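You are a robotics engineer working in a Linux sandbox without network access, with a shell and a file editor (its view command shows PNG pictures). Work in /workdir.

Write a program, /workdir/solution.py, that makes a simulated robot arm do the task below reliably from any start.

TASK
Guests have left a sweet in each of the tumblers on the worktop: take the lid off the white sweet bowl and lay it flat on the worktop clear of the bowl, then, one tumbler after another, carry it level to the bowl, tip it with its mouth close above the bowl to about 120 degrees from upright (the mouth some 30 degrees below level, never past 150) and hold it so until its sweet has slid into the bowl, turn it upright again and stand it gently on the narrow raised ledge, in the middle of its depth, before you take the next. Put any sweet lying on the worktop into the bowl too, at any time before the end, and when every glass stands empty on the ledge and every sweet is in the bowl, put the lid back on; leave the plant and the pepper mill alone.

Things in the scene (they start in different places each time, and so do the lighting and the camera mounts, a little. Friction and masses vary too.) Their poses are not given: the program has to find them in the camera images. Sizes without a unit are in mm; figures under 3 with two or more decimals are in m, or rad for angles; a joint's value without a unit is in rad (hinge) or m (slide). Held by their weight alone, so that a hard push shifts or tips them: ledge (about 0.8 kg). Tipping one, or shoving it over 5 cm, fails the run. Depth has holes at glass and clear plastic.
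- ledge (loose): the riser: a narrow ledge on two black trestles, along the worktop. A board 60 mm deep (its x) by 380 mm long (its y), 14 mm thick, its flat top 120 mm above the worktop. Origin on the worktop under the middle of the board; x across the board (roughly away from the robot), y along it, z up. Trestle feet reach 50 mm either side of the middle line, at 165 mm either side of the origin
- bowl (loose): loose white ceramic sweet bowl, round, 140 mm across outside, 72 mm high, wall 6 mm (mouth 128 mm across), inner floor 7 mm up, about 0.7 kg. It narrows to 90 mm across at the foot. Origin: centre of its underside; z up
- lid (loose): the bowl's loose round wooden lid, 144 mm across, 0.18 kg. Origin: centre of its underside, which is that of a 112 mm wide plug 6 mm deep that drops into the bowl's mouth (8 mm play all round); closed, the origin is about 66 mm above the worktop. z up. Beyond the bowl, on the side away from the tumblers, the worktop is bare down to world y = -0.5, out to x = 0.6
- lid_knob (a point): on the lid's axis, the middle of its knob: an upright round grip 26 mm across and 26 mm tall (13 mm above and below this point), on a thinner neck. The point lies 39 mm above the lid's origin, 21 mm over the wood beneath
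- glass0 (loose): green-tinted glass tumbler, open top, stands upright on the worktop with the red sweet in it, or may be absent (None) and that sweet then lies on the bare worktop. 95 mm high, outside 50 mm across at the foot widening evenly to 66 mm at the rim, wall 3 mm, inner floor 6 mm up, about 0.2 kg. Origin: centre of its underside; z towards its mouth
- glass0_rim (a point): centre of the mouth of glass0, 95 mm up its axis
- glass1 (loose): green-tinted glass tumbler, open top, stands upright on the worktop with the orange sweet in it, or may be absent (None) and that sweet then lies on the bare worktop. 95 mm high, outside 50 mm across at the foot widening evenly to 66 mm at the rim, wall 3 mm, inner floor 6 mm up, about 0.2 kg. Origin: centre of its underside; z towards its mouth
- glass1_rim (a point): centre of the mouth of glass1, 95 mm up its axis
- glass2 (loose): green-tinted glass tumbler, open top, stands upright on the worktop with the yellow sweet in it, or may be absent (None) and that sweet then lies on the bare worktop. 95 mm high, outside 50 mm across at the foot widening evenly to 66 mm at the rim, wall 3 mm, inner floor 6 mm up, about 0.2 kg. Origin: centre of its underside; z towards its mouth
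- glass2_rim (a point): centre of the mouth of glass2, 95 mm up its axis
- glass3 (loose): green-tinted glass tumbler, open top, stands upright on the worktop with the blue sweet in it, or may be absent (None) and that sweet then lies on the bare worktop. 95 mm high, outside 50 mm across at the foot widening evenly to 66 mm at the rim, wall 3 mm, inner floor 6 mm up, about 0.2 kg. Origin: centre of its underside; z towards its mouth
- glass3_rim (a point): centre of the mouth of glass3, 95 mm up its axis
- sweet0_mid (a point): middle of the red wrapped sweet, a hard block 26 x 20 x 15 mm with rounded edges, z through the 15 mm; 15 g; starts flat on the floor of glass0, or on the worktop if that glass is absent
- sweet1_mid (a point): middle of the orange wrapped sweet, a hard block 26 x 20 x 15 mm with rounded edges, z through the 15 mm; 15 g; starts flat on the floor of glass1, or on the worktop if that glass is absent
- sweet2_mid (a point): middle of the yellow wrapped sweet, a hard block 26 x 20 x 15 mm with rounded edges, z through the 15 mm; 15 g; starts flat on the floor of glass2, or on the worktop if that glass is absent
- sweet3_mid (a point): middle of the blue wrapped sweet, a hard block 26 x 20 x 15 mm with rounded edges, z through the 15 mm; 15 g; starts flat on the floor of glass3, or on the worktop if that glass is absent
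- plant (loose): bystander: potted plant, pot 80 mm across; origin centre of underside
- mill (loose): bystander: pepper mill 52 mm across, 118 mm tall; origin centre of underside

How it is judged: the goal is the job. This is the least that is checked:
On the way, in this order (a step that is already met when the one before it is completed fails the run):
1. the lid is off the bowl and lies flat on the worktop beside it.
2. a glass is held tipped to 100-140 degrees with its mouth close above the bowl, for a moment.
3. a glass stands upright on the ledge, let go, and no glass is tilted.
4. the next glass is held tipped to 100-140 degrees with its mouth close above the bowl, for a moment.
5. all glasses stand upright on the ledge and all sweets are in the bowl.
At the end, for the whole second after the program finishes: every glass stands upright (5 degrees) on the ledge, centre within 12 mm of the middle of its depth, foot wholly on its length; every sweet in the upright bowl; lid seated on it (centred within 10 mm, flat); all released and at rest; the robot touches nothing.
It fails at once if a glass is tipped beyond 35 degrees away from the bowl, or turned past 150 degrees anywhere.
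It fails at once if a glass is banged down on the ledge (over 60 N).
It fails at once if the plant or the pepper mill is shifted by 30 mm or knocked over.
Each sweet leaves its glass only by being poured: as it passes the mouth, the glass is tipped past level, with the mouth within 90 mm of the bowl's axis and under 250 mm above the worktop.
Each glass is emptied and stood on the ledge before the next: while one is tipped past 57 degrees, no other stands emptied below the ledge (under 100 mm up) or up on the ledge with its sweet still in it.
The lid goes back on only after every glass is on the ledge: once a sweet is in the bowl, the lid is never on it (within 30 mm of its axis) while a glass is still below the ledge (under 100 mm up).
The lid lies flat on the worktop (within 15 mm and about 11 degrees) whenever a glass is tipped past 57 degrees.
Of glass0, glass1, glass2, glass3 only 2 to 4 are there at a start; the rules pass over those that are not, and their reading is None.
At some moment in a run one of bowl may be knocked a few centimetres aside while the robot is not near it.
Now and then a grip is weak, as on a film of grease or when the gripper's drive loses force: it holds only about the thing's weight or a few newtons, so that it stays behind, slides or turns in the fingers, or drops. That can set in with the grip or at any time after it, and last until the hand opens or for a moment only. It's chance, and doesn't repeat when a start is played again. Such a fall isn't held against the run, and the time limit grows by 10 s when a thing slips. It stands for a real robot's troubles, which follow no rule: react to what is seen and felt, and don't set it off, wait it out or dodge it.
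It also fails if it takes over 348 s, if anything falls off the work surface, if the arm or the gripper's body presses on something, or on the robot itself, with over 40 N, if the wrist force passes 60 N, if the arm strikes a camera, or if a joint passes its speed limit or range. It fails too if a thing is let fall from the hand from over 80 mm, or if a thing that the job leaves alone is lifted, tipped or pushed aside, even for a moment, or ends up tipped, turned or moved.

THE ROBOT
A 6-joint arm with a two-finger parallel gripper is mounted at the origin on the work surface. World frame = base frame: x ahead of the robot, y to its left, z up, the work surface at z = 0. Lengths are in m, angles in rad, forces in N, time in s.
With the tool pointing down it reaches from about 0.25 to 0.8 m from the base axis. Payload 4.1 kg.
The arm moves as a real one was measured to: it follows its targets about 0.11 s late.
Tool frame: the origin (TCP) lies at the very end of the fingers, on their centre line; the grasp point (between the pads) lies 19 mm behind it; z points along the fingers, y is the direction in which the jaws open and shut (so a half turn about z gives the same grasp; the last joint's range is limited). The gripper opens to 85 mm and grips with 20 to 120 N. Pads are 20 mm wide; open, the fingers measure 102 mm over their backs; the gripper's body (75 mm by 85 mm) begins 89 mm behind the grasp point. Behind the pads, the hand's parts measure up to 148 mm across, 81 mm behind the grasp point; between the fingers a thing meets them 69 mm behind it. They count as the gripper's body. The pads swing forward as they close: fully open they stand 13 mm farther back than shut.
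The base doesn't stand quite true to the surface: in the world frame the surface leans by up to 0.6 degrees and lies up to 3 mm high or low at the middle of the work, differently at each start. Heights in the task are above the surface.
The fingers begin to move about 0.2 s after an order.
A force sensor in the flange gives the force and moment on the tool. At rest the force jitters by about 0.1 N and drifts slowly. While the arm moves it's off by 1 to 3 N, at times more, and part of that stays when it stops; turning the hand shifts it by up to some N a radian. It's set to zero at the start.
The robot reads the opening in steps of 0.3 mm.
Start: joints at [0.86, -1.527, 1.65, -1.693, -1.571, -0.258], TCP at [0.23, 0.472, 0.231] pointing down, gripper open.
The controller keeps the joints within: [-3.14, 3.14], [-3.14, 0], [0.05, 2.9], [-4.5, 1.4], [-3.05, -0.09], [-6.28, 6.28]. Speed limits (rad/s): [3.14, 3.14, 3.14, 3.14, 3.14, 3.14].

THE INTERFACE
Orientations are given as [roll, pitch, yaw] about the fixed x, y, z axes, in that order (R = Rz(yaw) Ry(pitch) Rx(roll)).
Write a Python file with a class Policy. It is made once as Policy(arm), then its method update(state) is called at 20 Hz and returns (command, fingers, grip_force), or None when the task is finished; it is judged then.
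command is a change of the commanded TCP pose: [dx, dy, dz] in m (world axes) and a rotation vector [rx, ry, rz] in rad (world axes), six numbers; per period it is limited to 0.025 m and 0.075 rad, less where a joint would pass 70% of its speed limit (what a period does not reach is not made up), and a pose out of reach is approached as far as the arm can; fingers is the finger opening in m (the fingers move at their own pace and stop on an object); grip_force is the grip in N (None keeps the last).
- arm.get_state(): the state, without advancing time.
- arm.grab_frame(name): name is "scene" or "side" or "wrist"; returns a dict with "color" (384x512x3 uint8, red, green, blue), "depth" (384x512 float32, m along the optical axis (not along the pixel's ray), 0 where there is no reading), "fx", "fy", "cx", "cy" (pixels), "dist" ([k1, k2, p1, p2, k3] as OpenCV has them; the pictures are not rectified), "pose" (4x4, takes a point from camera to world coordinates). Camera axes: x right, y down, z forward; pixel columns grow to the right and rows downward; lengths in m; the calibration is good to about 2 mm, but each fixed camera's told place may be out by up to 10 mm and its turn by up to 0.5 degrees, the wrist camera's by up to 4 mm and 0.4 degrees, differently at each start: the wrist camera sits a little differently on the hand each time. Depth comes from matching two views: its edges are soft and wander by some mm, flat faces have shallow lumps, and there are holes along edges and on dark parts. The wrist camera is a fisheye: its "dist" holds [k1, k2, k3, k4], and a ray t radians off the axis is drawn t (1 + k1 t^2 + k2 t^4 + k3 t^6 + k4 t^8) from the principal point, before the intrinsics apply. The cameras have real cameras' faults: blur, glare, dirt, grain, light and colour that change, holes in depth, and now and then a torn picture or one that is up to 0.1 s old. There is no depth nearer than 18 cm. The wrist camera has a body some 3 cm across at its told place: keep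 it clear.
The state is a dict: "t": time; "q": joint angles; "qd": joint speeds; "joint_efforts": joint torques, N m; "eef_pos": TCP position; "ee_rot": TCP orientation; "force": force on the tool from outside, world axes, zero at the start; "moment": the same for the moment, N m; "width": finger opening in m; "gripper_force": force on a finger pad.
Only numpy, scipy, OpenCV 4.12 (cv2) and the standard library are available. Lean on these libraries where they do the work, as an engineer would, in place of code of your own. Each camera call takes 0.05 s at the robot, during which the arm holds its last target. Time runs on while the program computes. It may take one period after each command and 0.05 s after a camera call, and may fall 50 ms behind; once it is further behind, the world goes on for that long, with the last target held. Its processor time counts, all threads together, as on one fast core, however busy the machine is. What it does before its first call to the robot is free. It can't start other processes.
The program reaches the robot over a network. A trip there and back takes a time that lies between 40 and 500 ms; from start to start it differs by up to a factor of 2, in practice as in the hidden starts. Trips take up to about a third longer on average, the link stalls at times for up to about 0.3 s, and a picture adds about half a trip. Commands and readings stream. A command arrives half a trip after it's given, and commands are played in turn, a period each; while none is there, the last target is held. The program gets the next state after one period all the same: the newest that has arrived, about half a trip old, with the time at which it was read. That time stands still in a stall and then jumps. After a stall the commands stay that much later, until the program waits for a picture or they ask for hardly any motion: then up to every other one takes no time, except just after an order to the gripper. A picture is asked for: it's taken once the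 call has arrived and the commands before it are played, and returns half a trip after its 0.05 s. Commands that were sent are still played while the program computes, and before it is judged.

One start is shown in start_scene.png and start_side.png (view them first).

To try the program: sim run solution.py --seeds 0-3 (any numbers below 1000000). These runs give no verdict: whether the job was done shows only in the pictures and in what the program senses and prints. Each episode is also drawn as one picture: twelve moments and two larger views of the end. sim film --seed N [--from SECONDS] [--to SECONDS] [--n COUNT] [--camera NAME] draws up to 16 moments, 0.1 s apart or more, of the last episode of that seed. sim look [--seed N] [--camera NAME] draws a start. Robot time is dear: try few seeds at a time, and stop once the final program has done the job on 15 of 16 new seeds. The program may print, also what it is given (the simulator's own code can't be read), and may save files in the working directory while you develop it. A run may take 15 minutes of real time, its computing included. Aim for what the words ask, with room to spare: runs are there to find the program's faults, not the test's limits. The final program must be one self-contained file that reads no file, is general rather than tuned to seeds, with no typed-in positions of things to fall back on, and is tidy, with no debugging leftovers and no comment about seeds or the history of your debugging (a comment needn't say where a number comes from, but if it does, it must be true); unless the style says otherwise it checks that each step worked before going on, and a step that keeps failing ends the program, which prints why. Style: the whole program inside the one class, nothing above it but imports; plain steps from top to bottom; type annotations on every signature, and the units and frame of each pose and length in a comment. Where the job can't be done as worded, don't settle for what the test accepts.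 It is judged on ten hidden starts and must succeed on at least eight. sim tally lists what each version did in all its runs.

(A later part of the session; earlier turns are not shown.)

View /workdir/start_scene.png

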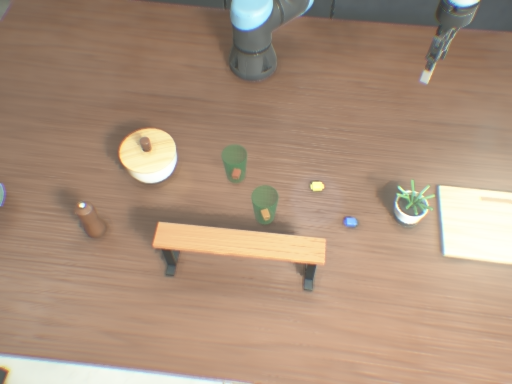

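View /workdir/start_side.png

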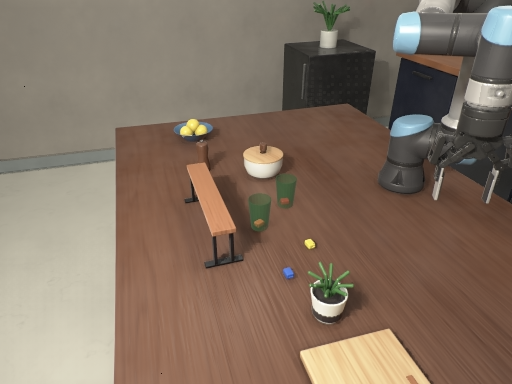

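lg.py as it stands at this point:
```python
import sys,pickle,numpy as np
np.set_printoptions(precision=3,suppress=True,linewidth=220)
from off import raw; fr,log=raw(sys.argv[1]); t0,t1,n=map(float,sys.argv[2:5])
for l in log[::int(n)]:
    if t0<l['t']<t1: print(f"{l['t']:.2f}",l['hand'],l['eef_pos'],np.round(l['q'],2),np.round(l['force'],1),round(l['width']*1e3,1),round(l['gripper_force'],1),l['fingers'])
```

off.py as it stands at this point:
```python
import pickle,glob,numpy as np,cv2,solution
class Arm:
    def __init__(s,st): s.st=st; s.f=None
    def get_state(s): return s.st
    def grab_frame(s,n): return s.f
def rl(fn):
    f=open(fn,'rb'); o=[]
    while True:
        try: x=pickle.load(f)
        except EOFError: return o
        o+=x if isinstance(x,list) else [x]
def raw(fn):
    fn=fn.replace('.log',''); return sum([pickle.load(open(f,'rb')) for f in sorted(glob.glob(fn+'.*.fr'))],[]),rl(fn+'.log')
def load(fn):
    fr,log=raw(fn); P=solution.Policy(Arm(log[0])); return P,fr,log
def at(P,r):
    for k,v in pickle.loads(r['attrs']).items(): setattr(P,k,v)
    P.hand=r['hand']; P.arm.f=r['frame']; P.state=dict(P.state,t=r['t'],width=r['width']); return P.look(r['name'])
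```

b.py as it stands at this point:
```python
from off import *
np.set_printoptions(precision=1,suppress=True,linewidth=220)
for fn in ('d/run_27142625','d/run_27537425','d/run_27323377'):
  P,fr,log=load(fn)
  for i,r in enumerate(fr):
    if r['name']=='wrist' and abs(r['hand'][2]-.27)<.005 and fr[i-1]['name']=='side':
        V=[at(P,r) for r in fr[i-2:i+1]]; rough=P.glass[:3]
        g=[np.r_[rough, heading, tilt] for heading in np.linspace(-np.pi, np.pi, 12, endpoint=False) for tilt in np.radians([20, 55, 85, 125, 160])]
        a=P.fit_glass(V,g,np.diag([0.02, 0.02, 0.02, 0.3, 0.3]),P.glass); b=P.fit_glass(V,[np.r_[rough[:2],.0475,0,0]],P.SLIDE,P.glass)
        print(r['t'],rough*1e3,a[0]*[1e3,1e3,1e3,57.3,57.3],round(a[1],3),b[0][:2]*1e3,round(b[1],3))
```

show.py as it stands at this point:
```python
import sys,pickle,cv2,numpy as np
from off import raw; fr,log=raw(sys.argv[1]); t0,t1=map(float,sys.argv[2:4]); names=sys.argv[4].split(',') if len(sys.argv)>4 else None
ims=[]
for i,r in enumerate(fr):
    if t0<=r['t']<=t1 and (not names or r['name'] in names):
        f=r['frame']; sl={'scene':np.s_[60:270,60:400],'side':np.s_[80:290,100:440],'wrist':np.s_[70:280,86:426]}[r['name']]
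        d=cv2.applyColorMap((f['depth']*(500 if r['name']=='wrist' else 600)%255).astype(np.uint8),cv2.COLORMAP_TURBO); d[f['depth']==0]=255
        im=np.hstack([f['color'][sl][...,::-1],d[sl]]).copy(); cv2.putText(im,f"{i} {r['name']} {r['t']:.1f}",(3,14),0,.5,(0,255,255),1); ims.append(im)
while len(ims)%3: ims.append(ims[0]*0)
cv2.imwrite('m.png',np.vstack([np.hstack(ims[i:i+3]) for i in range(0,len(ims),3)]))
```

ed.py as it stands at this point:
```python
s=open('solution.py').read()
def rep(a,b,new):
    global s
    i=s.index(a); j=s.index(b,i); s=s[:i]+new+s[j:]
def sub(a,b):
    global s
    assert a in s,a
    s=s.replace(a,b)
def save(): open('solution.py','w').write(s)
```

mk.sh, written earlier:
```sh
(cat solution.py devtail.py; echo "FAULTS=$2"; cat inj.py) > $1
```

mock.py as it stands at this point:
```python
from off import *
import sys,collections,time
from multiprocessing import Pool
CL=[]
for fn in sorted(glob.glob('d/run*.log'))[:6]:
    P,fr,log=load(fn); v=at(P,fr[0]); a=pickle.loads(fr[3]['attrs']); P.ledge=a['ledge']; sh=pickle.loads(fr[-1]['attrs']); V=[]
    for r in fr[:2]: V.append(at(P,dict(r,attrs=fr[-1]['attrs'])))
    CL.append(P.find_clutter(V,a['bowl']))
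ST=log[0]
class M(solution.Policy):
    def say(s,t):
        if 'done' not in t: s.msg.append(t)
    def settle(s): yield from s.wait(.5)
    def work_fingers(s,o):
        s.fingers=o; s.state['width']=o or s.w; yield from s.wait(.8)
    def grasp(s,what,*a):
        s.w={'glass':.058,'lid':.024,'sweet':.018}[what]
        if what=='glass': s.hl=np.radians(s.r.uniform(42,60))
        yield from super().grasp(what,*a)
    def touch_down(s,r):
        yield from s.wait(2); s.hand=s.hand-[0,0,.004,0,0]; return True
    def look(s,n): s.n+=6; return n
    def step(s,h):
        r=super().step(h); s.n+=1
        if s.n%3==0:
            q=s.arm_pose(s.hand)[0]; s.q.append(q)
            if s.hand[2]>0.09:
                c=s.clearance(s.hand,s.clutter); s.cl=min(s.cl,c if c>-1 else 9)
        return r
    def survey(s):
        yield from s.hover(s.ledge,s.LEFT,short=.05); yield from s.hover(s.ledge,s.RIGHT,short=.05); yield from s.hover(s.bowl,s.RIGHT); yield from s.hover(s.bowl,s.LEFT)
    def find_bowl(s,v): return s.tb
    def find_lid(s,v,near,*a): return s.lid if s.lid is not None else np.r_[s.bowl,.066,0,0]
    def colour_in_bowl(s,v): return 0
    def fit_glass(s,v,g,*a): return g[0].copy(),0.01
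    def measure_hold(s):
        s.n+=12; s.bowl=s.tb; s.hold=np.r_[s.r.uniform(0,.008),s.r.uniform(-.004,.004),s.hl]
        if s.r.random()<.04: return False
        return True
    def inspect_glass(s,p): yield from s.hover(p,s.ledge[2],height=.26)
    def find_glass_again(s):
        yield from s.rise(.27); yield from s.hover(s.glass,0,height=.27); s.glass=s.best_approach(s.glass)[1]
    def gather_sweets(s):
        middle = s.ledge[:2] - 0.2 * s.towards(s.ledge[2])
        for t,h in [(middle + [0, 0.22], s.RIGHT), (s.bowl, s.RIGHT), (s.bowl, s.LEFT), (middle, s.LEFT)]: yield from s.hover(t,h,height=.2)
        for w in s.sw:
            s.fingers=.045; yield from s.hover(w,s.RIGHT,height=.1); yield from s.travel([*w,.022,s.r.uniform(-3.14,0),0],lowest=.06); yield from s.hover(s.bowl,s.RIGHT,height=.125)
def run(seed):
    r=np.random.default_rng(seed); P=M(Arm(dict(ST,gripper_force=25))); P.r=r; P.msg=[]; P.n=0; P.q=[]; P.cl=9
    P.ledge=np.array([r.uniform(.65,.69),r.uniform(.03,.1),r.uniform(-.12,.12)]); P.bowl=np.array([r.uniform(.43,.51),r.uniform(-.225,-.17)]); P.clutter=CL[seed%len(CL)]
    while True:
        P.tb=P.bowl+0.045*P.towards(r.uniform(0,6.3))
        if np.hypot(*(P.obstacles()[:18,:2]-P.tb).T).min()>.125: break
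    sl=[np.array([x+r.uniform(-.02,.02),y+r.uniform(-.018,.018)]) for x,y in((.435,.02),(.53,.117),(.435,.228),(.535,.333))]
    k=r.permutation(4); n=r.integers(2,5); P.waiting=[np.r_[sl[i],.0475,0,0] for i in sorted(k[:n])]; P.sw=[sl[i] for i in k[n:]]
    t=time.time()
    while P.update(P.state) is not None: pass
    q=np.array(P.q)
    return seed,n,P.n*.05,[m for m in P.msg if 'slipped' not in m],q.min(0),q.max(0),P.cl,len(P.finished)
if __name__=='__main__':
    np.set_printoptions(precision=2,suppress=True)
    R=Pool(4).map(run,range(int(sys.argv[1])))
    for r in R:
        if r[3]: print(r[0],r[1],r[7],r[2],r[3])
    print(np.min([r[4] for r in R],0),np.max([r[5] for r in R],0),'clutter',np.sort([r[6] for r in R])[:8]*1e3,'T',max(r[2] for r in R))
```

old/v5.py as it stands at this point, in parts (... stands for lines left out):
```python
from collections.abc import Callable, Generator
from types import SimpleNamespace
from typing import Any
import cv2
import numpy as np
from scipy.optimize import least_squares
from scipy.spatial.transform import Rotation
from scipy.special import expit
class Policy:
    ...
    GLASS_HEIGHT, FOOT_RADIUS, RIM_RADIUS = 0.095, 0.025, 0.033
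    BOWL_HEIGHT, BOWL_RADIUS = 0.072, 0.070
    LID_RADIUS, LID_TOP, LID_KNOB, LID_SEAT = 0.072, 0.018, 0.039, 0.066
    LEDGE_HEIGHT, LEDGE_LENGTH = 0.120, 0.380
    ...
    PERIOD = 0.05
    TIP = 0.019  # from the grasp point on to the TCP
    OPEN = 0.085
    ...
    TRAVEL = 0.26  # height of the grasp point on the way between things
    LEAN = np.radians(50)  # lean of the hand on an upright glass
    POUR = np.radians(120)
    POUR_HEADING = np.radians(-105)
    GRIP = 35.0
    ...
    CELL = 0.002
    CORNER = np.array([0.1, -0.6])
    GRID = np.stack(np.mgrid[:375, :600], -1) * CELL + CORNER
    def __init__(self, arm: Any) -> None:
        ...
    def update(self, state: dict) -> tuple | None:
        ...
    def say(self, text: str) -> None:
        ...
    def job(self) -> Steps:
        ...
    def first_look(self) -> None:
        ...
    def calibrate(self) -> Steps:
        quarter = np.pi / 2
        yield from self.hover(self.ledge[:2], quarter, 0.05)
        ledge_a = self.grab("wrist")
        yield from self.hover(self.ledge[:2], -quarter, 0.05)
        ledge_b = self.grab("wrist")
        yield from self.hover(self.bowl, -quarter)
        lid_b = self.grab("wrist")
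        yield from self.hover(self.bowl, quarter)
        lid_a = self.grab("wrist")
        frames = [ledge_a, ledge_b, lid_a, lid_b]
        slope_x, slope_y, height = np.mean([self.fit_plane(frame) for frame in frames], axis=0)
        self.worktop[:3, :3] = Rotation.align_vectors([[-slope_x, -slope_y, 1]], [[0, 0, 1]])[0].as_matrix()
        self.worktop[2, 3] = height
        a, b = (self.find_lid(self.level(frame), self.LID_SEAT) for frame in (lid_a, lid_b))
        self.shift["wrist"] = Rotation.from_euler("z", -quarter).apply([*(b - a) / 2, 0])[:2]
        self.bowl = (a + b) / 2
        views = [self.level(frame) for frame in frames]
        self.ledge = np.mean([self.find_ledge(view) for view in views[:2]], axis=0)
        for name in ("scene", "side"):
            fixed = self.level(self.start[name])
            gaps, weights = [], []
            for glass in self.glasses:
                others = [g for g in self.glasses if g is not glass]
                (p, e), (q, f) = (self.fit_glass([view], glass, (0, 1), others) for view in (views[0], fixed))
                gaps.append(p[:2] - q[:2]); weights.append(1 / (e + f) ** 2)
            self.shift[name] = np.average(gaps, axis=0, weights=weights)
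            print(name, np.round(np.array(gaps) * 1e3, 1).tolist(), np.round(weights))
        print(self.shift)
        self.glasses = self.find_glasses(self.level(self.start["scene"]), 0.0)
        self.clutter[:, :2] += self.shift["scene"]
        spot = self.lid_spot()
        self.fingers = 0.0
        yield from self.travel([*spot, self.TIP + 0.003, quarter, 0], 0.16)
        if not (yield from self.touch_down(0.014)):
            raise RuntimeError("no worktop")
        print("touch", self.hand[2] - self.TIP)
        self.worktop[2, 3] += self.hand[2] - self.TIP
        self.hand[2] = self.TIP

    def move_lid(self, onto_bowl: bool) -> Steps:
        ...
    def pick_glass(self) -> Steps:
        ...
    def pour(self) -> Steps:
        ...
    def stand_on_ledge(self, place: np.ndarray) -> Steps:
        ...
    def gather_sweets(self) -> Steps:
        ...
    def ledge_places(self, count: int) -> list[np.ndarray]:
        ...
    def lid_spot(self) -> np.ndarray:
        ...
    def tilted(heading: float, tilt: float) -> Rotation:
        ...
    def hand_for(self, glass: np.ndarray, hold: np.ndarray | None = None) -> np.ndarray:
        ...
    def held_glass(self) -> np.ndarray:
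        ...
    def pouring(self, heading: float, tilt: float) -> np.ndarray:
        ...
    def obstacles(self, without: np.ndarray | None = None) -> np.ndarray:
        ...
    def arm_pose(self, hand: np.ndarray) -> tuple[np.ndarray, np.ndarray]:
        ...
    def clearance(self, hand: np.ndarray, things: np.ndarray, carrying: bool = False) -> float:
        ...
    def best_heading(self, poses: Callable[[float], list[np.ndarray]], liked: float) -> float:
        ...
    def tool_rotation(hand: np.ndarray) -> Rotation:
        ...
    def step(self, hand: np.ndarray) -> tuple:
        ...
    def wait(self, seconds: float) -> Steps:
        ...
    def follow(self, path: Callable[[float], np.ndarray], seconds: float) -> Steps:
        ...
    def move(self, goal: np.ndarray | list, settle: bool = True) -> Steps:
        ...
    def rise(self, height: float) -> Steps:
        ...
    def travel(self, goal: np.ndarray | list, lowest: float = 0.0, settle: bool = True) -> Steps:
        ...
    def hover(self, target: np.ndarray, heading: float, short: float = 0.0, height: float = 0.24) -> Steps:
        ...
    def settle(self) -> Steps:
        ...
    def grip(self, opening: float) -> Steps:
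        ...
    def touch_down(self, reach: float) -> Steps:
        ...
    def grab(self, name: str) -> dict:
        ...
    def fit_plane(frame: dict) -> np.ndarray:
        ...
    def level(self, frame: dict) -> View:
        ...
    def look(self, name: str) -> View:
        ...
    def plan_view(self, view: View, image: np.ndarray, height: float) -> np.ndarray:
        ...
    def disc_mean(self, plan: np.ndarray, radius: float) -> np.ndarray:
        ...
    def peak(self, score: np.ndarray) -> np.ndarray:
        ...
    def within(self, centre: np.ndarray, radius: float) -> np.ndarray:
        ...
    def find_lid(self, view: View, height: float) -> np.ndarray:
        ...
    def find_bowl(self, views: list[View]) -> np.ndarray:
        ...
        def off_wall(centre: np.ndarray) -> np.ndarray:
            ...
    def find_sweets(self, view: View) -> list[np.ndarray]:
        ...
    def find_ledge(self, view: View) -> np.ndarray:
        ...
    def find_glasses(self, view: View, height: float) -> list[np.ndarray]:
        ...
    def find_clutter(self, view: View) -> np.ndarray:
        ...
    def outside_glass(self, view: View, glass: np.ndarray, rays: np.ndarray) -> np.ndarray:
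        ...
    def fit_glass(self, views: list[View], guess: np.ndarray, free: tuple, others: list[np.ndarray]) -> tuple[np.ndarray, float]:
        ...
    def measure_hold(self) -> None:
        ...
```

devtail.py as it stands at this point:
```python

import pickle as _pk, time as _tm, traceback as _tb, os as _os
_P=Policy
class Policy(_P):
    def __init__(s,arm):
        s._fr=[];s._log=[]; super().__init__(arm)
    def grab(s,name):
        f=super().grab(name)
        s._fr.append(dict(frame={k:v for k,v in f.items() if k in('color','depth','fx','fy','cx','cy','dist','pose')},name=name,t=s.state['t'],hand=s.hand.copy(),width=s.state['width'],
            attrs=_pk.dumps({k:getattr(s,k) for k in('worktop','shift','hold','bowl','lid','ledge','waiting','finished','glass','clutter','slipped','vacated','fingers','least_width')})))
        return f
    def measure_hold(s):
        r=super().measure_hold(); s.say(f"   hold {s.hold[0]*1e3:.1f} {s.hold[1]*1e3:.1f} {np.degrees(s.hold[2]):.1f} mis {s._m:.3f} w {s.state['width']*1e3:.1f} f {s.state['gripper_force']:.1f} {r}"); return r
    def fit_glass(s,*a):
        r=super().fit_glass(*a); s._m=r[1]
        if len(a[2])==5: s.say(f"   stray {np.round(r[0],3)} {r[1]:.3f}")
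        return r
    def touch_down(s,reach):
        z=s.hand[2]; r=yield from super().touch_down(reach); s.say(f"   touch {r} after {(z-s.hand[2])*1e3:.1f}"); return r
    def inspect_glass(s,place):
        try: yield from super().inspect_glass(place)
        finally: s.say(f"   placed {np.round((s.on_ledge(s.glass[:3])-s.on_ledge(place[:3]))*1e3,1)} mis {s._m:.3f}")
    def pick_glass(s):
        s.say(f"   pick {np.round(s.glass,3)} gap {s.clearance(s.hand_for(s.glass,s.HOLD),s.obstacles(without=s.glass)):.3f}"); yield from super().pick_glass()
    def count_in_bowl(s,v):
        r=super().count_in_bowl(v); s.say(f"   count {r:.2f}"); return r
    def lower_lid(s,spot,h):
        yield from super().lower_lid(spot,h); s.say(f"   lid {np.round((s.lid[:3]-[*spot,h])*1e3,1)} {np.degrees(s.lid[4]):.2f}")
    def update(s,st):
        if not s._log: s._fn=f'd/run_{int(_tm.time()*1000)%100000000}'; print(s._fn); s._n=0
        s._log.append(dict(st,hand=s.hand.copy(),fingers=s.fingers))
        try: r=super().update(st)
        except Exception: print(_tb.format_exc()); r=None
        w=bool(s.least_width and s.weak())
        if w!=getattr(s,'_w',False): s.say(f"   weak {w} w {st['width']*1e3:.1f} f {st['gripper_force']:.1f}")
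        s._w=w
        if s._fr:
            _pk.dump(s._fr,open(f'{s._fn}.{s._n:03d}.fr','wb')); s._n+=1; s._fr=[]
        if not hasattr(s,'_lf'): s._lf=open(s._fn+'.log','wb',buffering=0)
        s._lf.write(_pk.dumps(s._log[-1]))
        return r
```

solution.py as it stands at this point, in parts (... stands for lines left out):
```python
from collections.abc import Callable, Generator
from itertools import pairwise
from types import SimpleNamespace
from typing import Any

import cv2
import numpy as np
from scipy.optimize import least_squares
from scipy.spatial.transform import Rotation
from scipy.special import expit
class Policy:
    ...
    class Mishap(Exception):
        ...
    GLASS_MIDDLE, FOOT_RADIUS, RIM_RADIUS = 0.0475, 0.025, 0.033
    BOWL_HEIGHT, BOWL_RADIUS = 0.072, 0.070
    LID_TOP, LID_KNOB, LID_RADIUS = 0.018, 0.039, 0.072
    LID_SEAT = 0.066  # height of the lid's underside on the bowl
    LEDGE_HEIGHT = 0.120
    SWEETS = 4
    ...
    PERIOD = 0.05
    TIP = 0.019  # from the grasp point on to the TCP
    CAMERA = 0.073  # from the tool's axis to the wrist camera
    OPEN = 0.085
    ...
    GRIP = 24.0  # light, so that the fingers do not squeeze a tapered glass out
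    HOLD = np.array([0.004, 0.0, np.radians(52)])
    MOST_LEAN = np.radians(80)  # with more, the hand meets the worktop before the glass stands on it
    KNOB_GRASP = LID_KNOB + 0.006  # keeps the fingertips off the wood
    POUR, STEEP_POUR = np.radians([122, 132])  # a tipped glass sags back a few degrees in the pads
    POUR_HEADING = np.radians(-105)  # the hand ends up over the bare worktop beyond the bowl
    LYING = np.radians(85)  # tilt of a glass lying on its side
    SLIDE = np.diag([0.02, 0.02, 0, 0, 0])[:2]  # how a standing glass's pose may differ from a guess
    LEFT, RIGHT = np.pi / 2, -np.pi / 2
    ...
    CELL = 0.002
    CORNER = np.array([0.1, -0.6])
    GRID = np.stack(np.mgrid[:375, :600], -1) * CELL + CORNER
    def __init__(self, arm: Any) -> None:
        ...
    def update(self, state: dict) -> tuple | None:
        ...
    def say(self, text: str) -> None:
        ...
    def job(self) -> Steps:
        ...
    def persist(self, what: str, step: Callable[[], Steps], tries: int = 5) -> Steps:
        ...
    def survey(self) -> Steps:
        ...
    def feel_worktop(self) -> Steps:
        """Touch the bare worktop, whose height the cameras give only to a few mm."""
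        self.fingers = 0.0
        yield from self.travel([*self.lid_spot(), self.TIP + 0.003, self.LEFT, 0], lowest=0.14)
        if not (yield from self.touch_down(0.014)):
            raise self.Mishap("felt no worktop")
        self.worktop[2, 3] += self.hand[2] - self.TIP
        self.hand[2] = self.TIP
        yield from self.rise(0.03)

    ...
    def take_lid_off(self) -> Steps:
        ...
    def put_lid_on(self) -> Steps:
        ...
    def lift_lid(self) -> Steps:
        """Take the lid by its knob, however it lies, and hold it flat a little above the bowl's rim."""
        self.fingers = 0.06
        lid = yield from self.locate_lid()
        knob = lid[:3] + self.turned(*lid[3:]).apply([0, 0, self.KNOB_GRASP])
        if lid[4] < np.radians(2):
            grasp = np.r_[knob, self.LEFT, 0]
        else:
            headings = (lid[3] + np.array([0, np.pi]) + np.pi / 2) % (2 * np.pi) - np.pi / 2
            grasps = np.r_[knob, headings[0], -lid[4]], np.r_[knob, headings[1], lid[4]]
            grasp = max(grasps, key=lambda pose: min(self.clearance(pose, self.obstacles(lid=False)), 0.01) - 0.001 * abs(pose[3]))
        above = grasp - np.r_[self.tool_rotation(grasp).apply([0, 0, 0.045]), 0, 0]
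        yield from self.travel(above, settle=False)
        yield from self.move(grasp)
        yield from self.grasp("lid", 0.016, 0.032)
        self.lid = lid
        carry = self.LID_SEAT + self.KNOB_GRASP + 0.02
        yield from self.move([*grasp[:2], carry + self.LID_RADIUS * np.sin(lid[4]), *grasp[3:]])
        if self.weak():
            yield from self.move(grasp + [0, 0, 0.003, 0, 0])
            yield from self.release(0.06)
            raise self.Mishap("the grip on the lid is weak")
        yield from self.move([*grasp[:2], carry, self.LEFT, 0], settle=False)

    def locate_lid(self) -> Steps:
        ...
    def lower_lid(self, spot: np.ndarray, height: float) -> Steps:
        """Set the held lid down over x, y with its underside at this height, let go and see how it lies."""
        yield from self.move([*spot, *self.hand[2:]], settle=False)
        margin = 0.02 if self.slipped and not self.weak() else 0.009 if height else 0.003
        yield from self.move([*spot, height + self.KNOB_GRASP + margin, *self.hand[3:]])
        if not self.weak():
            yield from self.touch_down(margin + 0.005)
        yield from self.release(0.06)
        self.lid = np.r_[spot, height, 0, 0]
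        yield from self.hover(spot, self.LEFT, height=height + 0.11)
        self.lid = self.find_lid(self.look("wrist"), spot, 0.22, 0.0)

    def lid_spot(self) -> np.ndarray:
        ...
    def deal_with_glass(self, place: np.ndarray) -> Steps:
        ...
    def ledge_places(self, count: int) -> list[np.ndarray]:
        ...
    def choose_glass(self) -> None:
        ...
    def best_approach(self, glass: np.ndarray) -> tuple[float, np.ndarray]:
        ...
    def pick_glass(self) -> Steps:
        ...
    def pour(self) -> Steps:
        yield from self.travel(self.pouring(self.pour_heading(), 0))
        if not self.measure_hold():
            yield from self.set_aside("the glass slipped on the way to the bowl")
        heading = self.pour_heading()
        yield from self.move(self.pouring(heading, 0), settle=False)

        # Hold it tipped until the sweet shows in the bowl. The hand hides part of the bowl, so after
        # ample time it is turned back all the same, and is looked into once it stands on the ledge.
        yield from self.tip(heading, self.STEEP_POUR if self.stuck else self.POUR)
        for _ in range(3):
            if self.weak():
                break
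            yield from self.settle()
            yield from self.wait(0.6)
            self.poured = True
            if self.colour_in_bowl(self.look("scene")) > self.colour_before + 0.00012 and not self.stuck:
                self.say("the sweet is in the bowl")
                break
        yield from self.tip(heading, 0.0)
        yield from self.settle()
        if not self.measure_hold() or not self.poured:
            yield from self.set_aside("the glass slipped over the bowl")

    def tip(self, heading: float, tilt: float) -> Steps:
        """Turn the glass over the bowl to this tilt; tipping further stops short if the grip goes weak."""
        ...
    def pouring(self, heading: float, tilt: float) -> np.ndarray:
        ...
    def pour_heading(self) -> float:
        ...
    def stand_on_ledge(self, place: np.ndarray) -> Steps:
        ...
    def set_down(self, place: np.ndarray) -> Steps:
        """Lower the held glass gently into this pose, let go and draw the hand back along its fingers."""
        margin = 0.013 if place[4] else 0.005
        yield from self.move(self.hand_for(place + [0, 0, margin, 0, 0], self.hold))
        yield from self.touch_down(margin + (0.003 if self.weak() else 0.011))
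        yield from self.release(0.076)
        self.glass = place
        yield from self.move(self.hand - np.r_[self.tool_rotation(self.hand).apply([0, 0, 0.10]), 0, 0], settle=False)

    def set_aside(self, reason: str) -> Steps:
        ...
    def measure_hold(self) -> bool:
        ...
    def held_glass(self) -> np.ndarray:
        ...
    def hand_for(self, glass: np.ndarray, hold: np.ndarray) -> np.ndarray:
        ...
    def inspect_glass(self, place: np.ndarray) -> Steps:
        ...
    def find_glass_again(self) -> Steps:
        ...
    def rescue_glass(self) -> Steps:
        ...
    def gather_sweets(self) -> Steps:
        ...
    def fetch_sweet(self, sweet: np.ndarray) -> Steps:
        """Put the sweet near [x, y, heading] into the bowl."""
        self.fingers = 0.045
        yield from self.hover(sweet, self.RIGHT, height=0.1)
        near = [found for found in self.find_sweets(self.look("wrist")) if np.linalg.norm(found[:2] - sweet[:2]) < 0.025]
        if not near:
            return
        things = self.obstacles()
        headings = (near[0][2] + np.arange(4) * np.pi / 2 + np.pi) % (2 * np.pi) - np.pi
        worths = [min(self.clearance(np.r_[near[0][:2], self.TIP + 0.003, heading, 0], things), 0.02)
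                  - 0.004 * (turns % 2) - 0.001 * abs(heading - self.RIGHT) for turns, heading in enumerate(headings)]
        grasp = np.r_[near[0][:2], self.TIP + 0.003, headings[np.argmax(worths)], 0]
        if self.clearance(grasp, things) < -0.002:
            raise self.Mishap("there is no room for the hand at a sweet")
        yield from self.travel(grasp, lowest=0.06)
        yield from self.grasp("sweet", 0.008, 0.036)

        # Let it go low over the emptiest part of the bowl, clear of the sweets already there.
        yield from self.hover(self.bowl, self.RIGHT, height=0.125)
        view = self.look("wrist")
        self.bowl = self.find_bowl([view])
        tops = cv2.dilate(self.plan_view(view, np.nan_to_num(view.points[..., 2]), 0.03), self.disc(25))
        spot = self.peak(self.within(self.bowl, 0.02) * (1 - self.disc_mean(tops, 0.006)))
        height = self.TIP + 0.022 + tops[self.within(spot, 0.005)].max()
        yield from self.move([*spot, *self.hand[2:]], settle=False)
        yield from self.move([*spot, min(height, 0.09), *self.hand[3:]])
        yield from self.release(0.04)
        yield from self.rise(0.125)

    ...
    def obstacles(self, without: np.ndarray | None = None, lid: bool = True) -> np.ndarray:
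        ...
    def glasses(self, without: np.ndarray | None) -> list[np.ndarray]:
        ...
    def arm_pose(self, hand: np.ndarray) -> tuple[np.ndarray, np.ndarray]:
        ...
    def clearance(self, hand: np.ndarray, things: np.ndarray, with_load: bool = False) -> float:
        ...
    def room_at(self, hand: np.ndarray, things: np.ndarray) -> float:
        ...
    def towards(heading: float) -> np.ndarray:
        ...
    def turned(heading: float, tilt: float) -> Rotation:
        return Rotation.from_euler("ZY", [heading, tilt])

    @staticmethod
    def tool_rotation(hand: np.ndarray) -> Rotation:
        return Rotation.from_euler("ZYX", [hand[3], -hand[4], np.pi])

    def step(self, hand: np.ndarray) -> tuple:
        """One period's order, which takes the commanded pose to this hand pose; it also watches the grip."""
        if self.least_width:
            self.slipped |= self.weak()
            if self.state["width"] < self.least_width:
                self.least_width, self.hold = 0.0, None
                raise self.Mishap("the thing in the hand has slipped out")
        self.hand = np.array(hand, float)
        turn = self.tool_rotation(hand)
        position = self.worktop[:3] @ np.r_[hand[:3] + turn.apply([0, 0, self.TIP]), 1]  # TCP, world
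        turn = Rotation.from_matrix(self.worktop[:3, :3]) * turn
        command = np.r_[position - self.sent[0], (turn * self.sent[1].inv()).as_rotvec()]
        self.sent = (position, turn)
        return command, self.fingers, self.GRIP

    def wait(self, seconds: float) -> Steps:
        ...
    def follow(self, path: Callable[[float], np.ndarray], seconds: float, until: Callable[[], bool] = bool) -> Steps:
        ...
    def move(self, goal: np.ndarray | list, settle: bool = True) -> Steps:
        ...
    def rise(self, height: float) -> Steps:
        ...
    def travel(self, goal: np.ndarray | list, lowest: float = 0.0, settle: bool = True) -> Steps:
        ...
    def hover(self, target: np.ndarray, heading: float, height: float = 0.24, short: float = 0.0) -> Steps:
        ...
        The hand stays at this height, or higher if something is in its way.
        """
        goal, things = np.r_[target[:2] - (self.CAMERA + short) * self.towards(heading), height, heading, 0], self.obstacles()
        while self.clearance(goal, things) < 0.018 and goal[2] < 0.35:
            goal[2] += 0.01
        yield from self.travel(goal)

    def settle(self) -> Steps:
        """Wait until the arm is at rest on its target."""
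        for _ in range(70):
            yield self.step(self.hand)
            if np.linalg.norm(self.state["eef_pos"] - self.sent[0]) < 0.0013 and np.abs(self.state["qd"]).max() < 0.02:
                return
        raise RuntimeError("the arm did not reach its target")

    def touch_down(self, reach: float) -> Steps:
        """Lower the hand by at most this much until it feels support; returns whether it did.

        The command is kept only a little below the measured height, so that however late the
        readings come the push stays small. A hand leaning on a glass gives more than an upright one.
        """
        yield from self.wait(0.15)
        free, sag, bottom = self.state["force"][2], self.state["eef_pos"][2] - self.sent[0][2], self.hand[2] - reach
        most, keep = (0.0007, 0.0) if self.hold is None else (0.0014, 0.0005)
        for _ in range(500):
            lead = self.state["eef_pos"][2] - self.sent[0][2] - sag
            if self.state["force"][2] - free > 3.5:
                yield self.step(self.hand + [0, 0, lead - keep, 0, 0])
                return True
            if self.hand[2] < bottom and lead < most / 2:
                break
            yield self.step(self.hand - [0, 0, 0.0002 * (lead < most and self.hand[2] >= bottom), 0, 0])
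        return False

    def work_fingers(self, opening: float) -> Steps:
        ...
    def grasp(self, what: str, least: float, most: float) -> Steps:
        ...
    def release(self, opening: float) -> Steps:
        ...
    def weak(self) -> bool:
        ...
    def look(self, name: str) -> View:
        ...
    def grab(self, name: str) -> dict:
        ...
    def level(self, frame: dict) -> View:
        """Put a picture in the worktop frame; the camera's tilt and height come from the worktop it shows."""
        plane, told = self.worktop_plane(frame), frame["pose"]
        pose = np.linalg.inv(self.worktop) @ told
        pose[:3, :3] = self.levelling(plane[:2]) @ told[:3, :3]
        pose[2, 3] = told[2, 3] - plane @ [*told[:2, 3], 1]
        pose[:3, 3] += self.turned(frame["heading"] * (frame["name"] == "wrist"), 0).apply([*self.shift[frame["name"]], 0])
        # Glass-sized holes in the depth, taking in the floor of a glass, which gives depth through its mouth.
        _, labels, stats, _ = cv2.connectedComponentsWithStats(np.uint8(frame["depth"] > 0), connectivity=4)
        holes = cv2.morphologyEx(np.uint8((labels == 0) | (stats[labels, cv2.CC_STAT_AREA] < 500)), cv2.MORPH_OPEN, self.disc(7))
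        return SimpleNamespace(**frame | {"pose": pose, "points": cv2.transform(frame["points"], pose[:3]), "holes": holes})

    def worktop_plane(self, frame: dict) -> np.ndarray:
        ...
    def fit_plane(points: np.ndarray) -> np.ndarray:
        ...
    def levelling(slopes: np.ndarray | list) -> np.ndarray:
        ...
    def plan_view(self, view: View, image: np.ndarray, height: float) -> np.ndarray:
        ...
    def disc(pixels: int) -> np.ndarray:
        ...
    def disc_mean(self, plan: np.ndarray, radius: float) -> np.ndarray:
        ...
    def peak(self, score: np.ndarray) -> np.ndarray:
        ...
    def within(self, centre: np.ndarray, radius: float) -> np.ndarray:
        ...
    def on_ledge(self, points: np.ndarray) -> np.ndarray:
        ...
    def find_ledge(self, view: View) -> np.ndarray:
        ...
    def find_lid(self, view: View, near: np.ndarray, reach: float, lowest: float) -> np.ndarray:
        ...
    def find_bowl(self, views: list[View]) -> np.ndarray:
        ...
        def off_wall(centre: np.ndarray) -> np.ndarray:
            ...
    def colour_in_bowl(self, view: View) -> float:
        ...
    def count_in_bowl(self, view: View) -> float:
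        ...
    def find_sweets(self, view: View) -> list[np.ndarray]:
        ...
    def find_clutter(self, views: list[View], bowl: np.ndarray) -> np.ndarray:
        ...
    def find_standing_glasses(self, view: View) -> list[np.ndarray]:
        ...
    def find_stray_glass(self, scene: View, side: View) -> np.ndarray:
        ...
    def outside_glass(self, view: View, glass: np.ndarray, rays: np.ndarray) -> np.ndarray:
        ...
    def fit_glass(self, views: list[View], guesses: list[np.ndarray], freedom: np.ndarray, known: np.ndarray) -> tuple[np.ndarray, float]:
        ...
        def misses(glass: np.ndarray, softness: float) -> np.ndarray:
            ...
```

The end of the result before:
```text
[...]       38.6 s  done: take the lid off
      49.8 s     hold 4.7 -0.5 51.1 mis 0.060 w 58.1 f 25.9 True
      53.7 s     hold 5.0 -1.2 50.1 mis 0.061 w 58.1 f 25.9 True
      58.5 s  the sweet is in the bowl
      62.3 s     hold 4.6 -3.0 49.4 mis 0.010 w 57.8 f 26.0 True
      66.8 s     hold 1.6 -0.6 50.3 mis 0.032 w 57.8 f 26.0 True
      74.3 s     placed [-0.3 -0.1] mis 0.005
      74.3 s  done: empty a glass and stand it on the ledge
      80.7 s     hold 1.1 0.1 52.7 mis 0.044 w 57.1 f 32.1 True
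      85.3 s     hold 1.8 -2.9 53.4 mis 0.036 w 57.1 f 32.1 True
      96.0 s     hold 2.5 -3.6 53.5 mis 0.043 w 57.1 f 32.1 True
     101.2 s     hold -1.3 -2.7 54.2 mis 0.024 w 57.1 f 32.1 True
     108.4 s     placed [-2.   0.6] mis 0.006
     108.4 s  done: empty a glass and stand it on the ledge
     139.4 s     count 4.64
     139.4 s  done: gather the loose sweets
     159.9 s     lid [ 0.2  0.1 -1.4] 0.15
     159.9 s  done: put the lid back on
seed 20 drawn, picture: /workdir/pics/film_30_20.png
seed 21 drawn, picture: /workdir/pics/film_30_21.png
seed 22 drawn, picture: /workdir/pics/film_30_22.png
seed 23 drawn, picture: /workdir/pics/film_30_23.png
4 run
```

```bash
cd /workdir; python3 lg.py d/run_27683716 113 122 10; cat > b.py <<'E'
from off import *
np.set_printoptions(precision=3,suppress=True,linewidth=220)
P,fr,log=load('d/run_27819448'); v=at(P,fr[-1]); S=P.find_sweets(v); print(S,P.ledge,P.finished,P.hand)
T=P.obstacles()
for s in S:
    for h in s[2]+np.arange(4)*np.pi/2:
        g=np.r_[s[:2],.022,h,0]; c=[P.clearance(g,T[i:i+1]) for i in range(len(T))]; print(h,min(c),T[np.argmin(c)])
E
python3 b.py; python3 show.py d/run_27819448 98 103
```

View /workdir/m.png

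```text
113.90 [ 0.477 -0.171  0.161 -1.833  0.871] [ 0.473 -0.184  0.123] [-0.17 -1.31  1.98 -2.13 -2.44  1.72] [ 1.6  1.1 -3.4] 58.1 26.1 0.0
114.41 [ 0.479 -0.163  0.189 -1.794  0.871] [ 0.472 -0.184  0.161] [-0.17 -1.36  1.93 -2.03 -2.44  1.72] [ 1.7  0.7 -3.2] 58.1 26.1 0.0
114.91 [ 0.504 -0.078  0.189 -1.395  0.876] [ 0.479 -0.168  0.177] [-0.13 -1.4   1.94 -2.06 -2.45  1.65] [ 1.6 -0.6 -3.3] 58.1 26.1 0.0
115.39 [ 0.544  0.058  0.189 -0.762  0.884] [ 0.512 -0.075  0.176] [ 0.05 -1.45  2.1  -2.46 -2.43  1.26] [ 1.8  0.8 -2.1] 58.1 26.1 0.0
115.91 [ 0.577  0.171  0.189 -0.234  0.891] [0.561 0.071 0.175] [ 0.22 -1.44  2.22 -3.02 -2.22  0.65] [ 0.1  2.6 -2.9] 58.1 26.1 0.0
116.41 [ 0.591  0.203  0.189 -0.082  0.893] [0.594 0.18  0.174] [ 0.24 -1.4   2.23 -3.25 -1.9   0.27] [ 0.3  1.5 -2.7] 58.1 26.1 0.0
116.91 [ 0.668  0.197  0.189 -0.082  0.893] [0.614 0.202 0.175] [ 0.23 -1.37  2.2  -3.27 -1.81  0.19] [-0.2  1.5 -3. ] 58.1 26.1 0.0
117.41 [ 0.677  0.196  0.189 -0.082  0.893] [0.687 0.196 0.175] [ 0.18 -1.25  2.02 -3.23 -1.78  0.16] [-0.1  2.1 -2.7] 58.1 26.1 0.0
118.63 [ 0.678  0.196  0.171 -0.082  0.756] [0.691 0.196 0.174] [ 0.18 -1.24  2.01 -3.21 -1.78  0.16] [-0.1  1.1 -2.6] 58.1 26.1 0.0
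119.12 [ 0.678  0.196  0.166 -0.082  0.721] [0.691 0.196 0.153] [ 0.16 -1.25  1.94 -2.98 -1.74  0.18] [-2.9  1.9 12.7] 58.1 26.8 0.0
119.62 [ 0.678  0.196  0.166 -0.082  0.721] [0.691 0.196 0.153] [ 0.16 -1.25  1.93 -2.97 -1.74  0.18] [-3.6  2.3 12.7] 58.1 26.8 0.0
120.14 [ 0.678  0.196  0.166 -0.082  0.721] [0.691 0.196 0.153] [ 0.16 -1.25  1.93 -2.97 -1.74  0.18] [-3.3  2.2 12.8] 58.1 26.8 0.0
120.62 [ 0.678  0.196  0.166 -0.082  0.721] [0.691 0.196 0.153] [ 0.16 -1.25  1.93 -2.97 -1.74  0.18] [-3.5  2.2 13. ] 58.1 26.8 0.0
121.13 [ 0.678  0.196  0.166 -0.082  0.721] [0.691 0.196 0.153] [ 0.16 -1.25  1.93 -2.97 -1.74  0.18] [-3.4  2.5 12.8] 58.1 26.8 0.0
121.62 [ 0.678  0.196  0.166 -0.082  0.721] [0.691 0.196 0.153] [ 0.16 -1.25  1.93 -2.97 -1.74  0.18] [-3.6  2.2 13.1] 58.1 26.8 0.0
[array([0.436, 0.234, 1.658]), array([0.523, 0.332, 0.355])] [ 0.678  0.067 -0.098] [array([ 0.683,  0.122,  0.167, -0.098,  0.   ]), array([ 0.673,  0.013,  0.167, -0.098,  0.   ])] [ 0.523  0.404  0.19  -1.571  0.   ]
1.6583512563770753 0.08399651466750163 [0.48  0.403 0.025 0.121]
3.229147583171972 0.07600380373202249 [0.5   0.391 0.025 0.122]
4.799943909966869 0.09100000000000001 [ 0.661 -0.103  0.032  0.12 ]
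6.370740236761765 0.07600380373202244 [0.5   0.391 0.025 0.122]
0.35544226405981577 -0.021 [0.5   0.391 0.025 0.122]
1.9262385908547124 -0.005228791957348565 [0.5   0.391 0.025 0.122]
3.497034917649609 -0.021 [0.5   0.391 0.025 0.122]
5.0678312444445055 -0.005228791957348558 [0.5   0.391 0.025 0.122]
```

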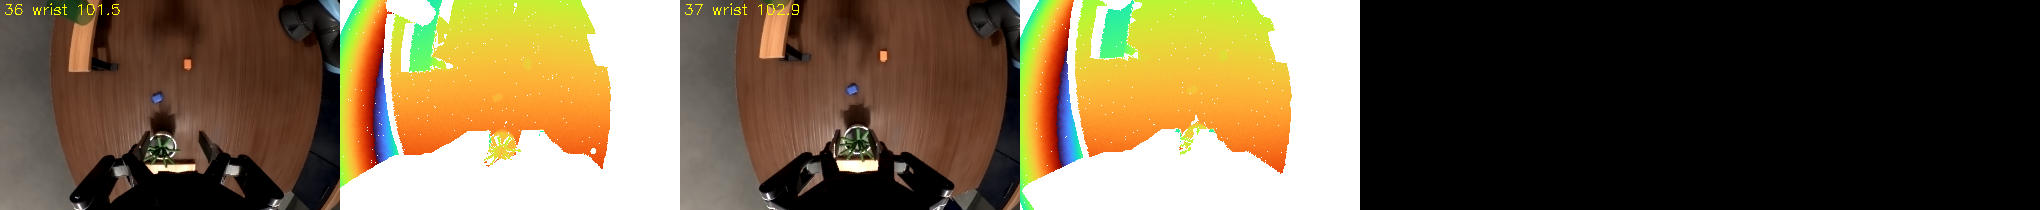

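```bash
cd /workdir; python3 - <<'E'
from ed import *
rep("        # Glass-sized holes in the depth","        return SimpleNamespace(",'''        holes = frame["depth"] == 0
        if frame["name"] == "wrist":  # seen through its mouth, a glass's floor gives depth: count it in with the hole
            _, labels, stats, _ = cv2.connectedComponentsWithStats(np.uint8(~holes), connectivity=4)
            holes |= stats[labels, cv2.CC_STAT_AREA] < 500
        holes = cv2.morphologyEx(np.uint8(holes), cv2.MORPH_OPEN, self.disc(7))
''')
rep("        things = self.obstacles()\n        headings = (near[0][2]","        yield from self.grasp(\"sweet\"",'''
        # Best gripped from straight above and across its width, but the hand can lean away from things nearby.
        things, options = self.obstacles(), []
        for turns, lean in product(range(4), (0.0, 0.3, 0.55)):
            heading = (near[0][2] + turns * np.pi / 2 + np.pi) % (2 * np.pi) - np.pi
            tips = np.r_[near[0][:2], 0.003 + 0.01 * np.sin(lean), heading, lean]
            grasp = self.drawn_back(tips, self.TIP)
            cost = 0.004 * (turns % 2) + 0.015 * lean + 0.001 * abs(heading - self.RIGHT)
            options.append((min(self.room_at(grasp, things), 0.025) - cost, grasp))
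        _, grasp = max(options, key=lambda option: option[0])
        if self.clearance(grasp, things) < -0.008:
            raise self.Mishap("there is no room for the hand at a sweet")
        yield from self.travel(grasp, lowest=0.06)
''')
sub("import pairwise","import pairwise, product")
sub('''        above = grasp - np.r_[self.tool_rotation(grasp).apply([0, 0, 0.045]), 0, 0]
        yield from self.travel(above, settle=False)''','''        yield from self.travel(self.drawn_back(grasp, 0.045), settle=False)''')
sub("self.move(self.hand - np.r_[self.tool_rotation(self.hand).apply([0, 0, 0.10]), 0, 0], settle=False)","self.move(self.drawn_back(self.hand, 0.10), settle=False)")
sub('''    def step(self''','''    def drawn_back(self, hand: np.ndarray, distance: float) -> np.ndarray:
        """The hand pose this far back along the fingers."""
        return hand - np.r_[self.tool_rotation(hand).apply([0, 0, distance]), 0, 0]

    def step(self''')
rep("    def settle(","        The command is kept",'''    def settle(self) -> Steps:
        """Wait until the arm is at rest on its target, or is held a little short of it by something it touches."""
        for period in range(70):
            yield self.step(self.hand)
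            error = np.linalg.norm(self.state["eef_pos"] - self.sent[0])
            if error < (0.0013 if period < 30 else 0.006) and np.abs(self.state["qd"]).max() < 0.02:
                return
        raise RuntimeError("the arm did not reach its target")

    def touch_down(self, start: np.ndarray | list, reach: float) -> Steps:
        """Come down to a hand pose and on by at most `reach`, until the hand feels support; returns whether it did.

''')
sub('''        yield from self.wait(0.15)
        free, sag, bottom = self.state["force"][2], self.state["eef_pos"][2] - self.sent[0][2], self.hand[2] - reach
''','''        yield from self.settle()
        free, sag, bottom = self.state["force"][2], self.state["eef_pos"][2] - self.sent[0][2], start[2] - reach
        yield from self.move(start)
        yield from self.wait(0.15)
        if self.state["force"][2] - free < 7:  # not touching yet: the reading drifts as the arm moves, so take it afresh
            free = self.state["force"][2]
''')
sub('''        yield from self.travel([*self.lid_spot(), self.TIP + 0.003, self.LEFT, 0], lowest=0.14)
        if not (yield from self.touch_down(0.014)):''','''        spot = self.lid_spot()
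        yield from self.travel([*spot, self.TIP + 0.02, self.LEFT, 0], lowest=0.14, settle=False)
        if not (yield from self.touch_down([*spot, self.TIP + 0.004, self.LEFT, 0], 0.016)):''')
sub('''        yield from self.move([*spot, height + self.KNOB_GRASP + margin, *self.hand[3:]])
        if not self.weak():
            yield from self.touch_down(margin + 0.005)
''','''        yield from self.touch_down([*spot, height + self.KNOB_GRASP + margin, *self.hand[3:]], 0.0 if self.weak() else margin + 0.005)
''')
sub('''        yield from self.move(self.hand_for(place + [0, 0, margin, 0, 0], self.hold))
        yield from self.touch_down(margin +''','''        yield from self.touch_down(self.hand_for(place + [0, 0, margin, 0, 0], self.hold), margin +''')
sub("if self.hand[2] < bottom and lead < most / 2:","if self.hand[2] <= bottom and lead < most / 2:")
sub("self.hand[2] >= bottom)","self.hand[2] > bottom)")
save()
E
python3 - <<'E'
s=open('/workdir/devtail.py').read()
s=s.replace("def touch_down(s,reach):\n        z=s.hand[2]; r=yield from super().touch_down(reach)","def touch_down(s,start,reach):\n        z=start[2]; r=yield from super().touch_down(start,reach)")
open('/workdir/devtail.py','w').write(s)
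s=open('/workdir/mock.py').read()
s=s.replace("def touch_down(s,r):\n","def touch_down(s,st,r):\n        yield from s.move(st)\n")
s=s.replace("s.fingers=.045; yield from s.hover(w,s.RIGHT,height=.1); yield from s.travel([*w,.022,s.r.uniform(-3.14,0),0],lowest=.06); yield from s.hover(s.bowl,s.RIGHT,height=.125)","s.cur=np.r_[w,s.r.uniform(-3,3)]; yield from s.fetch_sweet(s.cur)")
s=s.replace("    def gather_sweets","    def find_sweets(s,v): return [s.cur]\n    def plan_view(s,*a): return np.zeros(s.GRID.shape[:2],np.float32)+.02\n    def gather_sweets").replace("s.n+=6; return n","s.n+=6; return solution.SimpleNamespace(points=np.zeros((2,2,3)))")
s=s.replace("sorted(glob.glob('d/run*.log'))[:6]","sorted(glob.glob('d/run*.log'))[2:]").replace("s.hand[2]>0.09","s.hand[2]>0.0")
s=s.replace("c=s.clearance(s.hand,s.clutter);","c=s.clearance(s.hand,s.clutter);")
open('/workdir/mock.py','w').write(s)
E
python3 mock.py 160; sh mk.sh f2.py '["s.hold is not None and s.hand[4]<-1.2","s.hold is None and s.least_width<0.01 and s.hand[2]>0.1"]'; sim run f2.py --seeds 21-21 | grep -v "touch\|pick \["
```

```text
116 2 1 92.4 ['mishap: there is no room for the hand at the glass', 'mishap: there is no room for the hand at the glass', 'mishap: there is no room for the hand at the glass', 'mishap: there is no room for the hand at the glass', 'mishap: there is no room for the hand at the glass', 'stopped: could not empty a glass and stand it on the ledge in 5 tries']
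[-1.19 -2.22  0.8  -4.   -2.62 -3.1 ] [ 0.85 -0.82  2.61 -0.74 -0.35  3.14] clutter [ 0.96  2.72  5.57  6.68  7.23  8.59 10.34 14.16] T 258.7
seed 21: ran (84.33 s, 0.62 s of it while the program computed)
  peaks (forces smoothed over 0.04 s; joint_speed as a share of its limit): {'wrist_N': 12.09, 'joint_speed': 0.47}
  printed:
    d/run_28216559
      15.3 s  found 2 glasses
      15.3 s  done: survey the worktop
      22.4 s  done: feel for the worktop
      28.5 s  mishap: no firm grip on the lid
      41.4 s     lid [ 0.8  0.1 -1.3] 0.01
      41.4 s  the bowl has moved
      41.4 s  done: take the lid off
      52.0 s     hold 3.8 -0.9 51.9 mis 0.035 w 58.9 f 25.9 True
      55.6 s     hold 4.1 -0.0 52.3 mis 0.020 w 58.9 f 25.9 True
      59.1 s     INJECT s.hold is not None and s.hand[4]<-1.2
      59.5 s     weak True w 61.4 f 0.3
      60.2 s  mishap: the thing in the hand has slipped out
      60.2 s     weak False w 39.1 f 0.0
      65.7 s     stray [ 0.432 -0.224  0.047 -1.9    1.753] 0.014
      76.6 s     hold -0.3 3.2 77.5 mis 0.006 w 58.6 f 26.1 False
      80.3 s  mishap: the glass had fallen
      82.4 s  stopped: there is no clear way for the arm
seed 21 drawn, picture: /workdir/pics/film_31_21.png
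1 run
```

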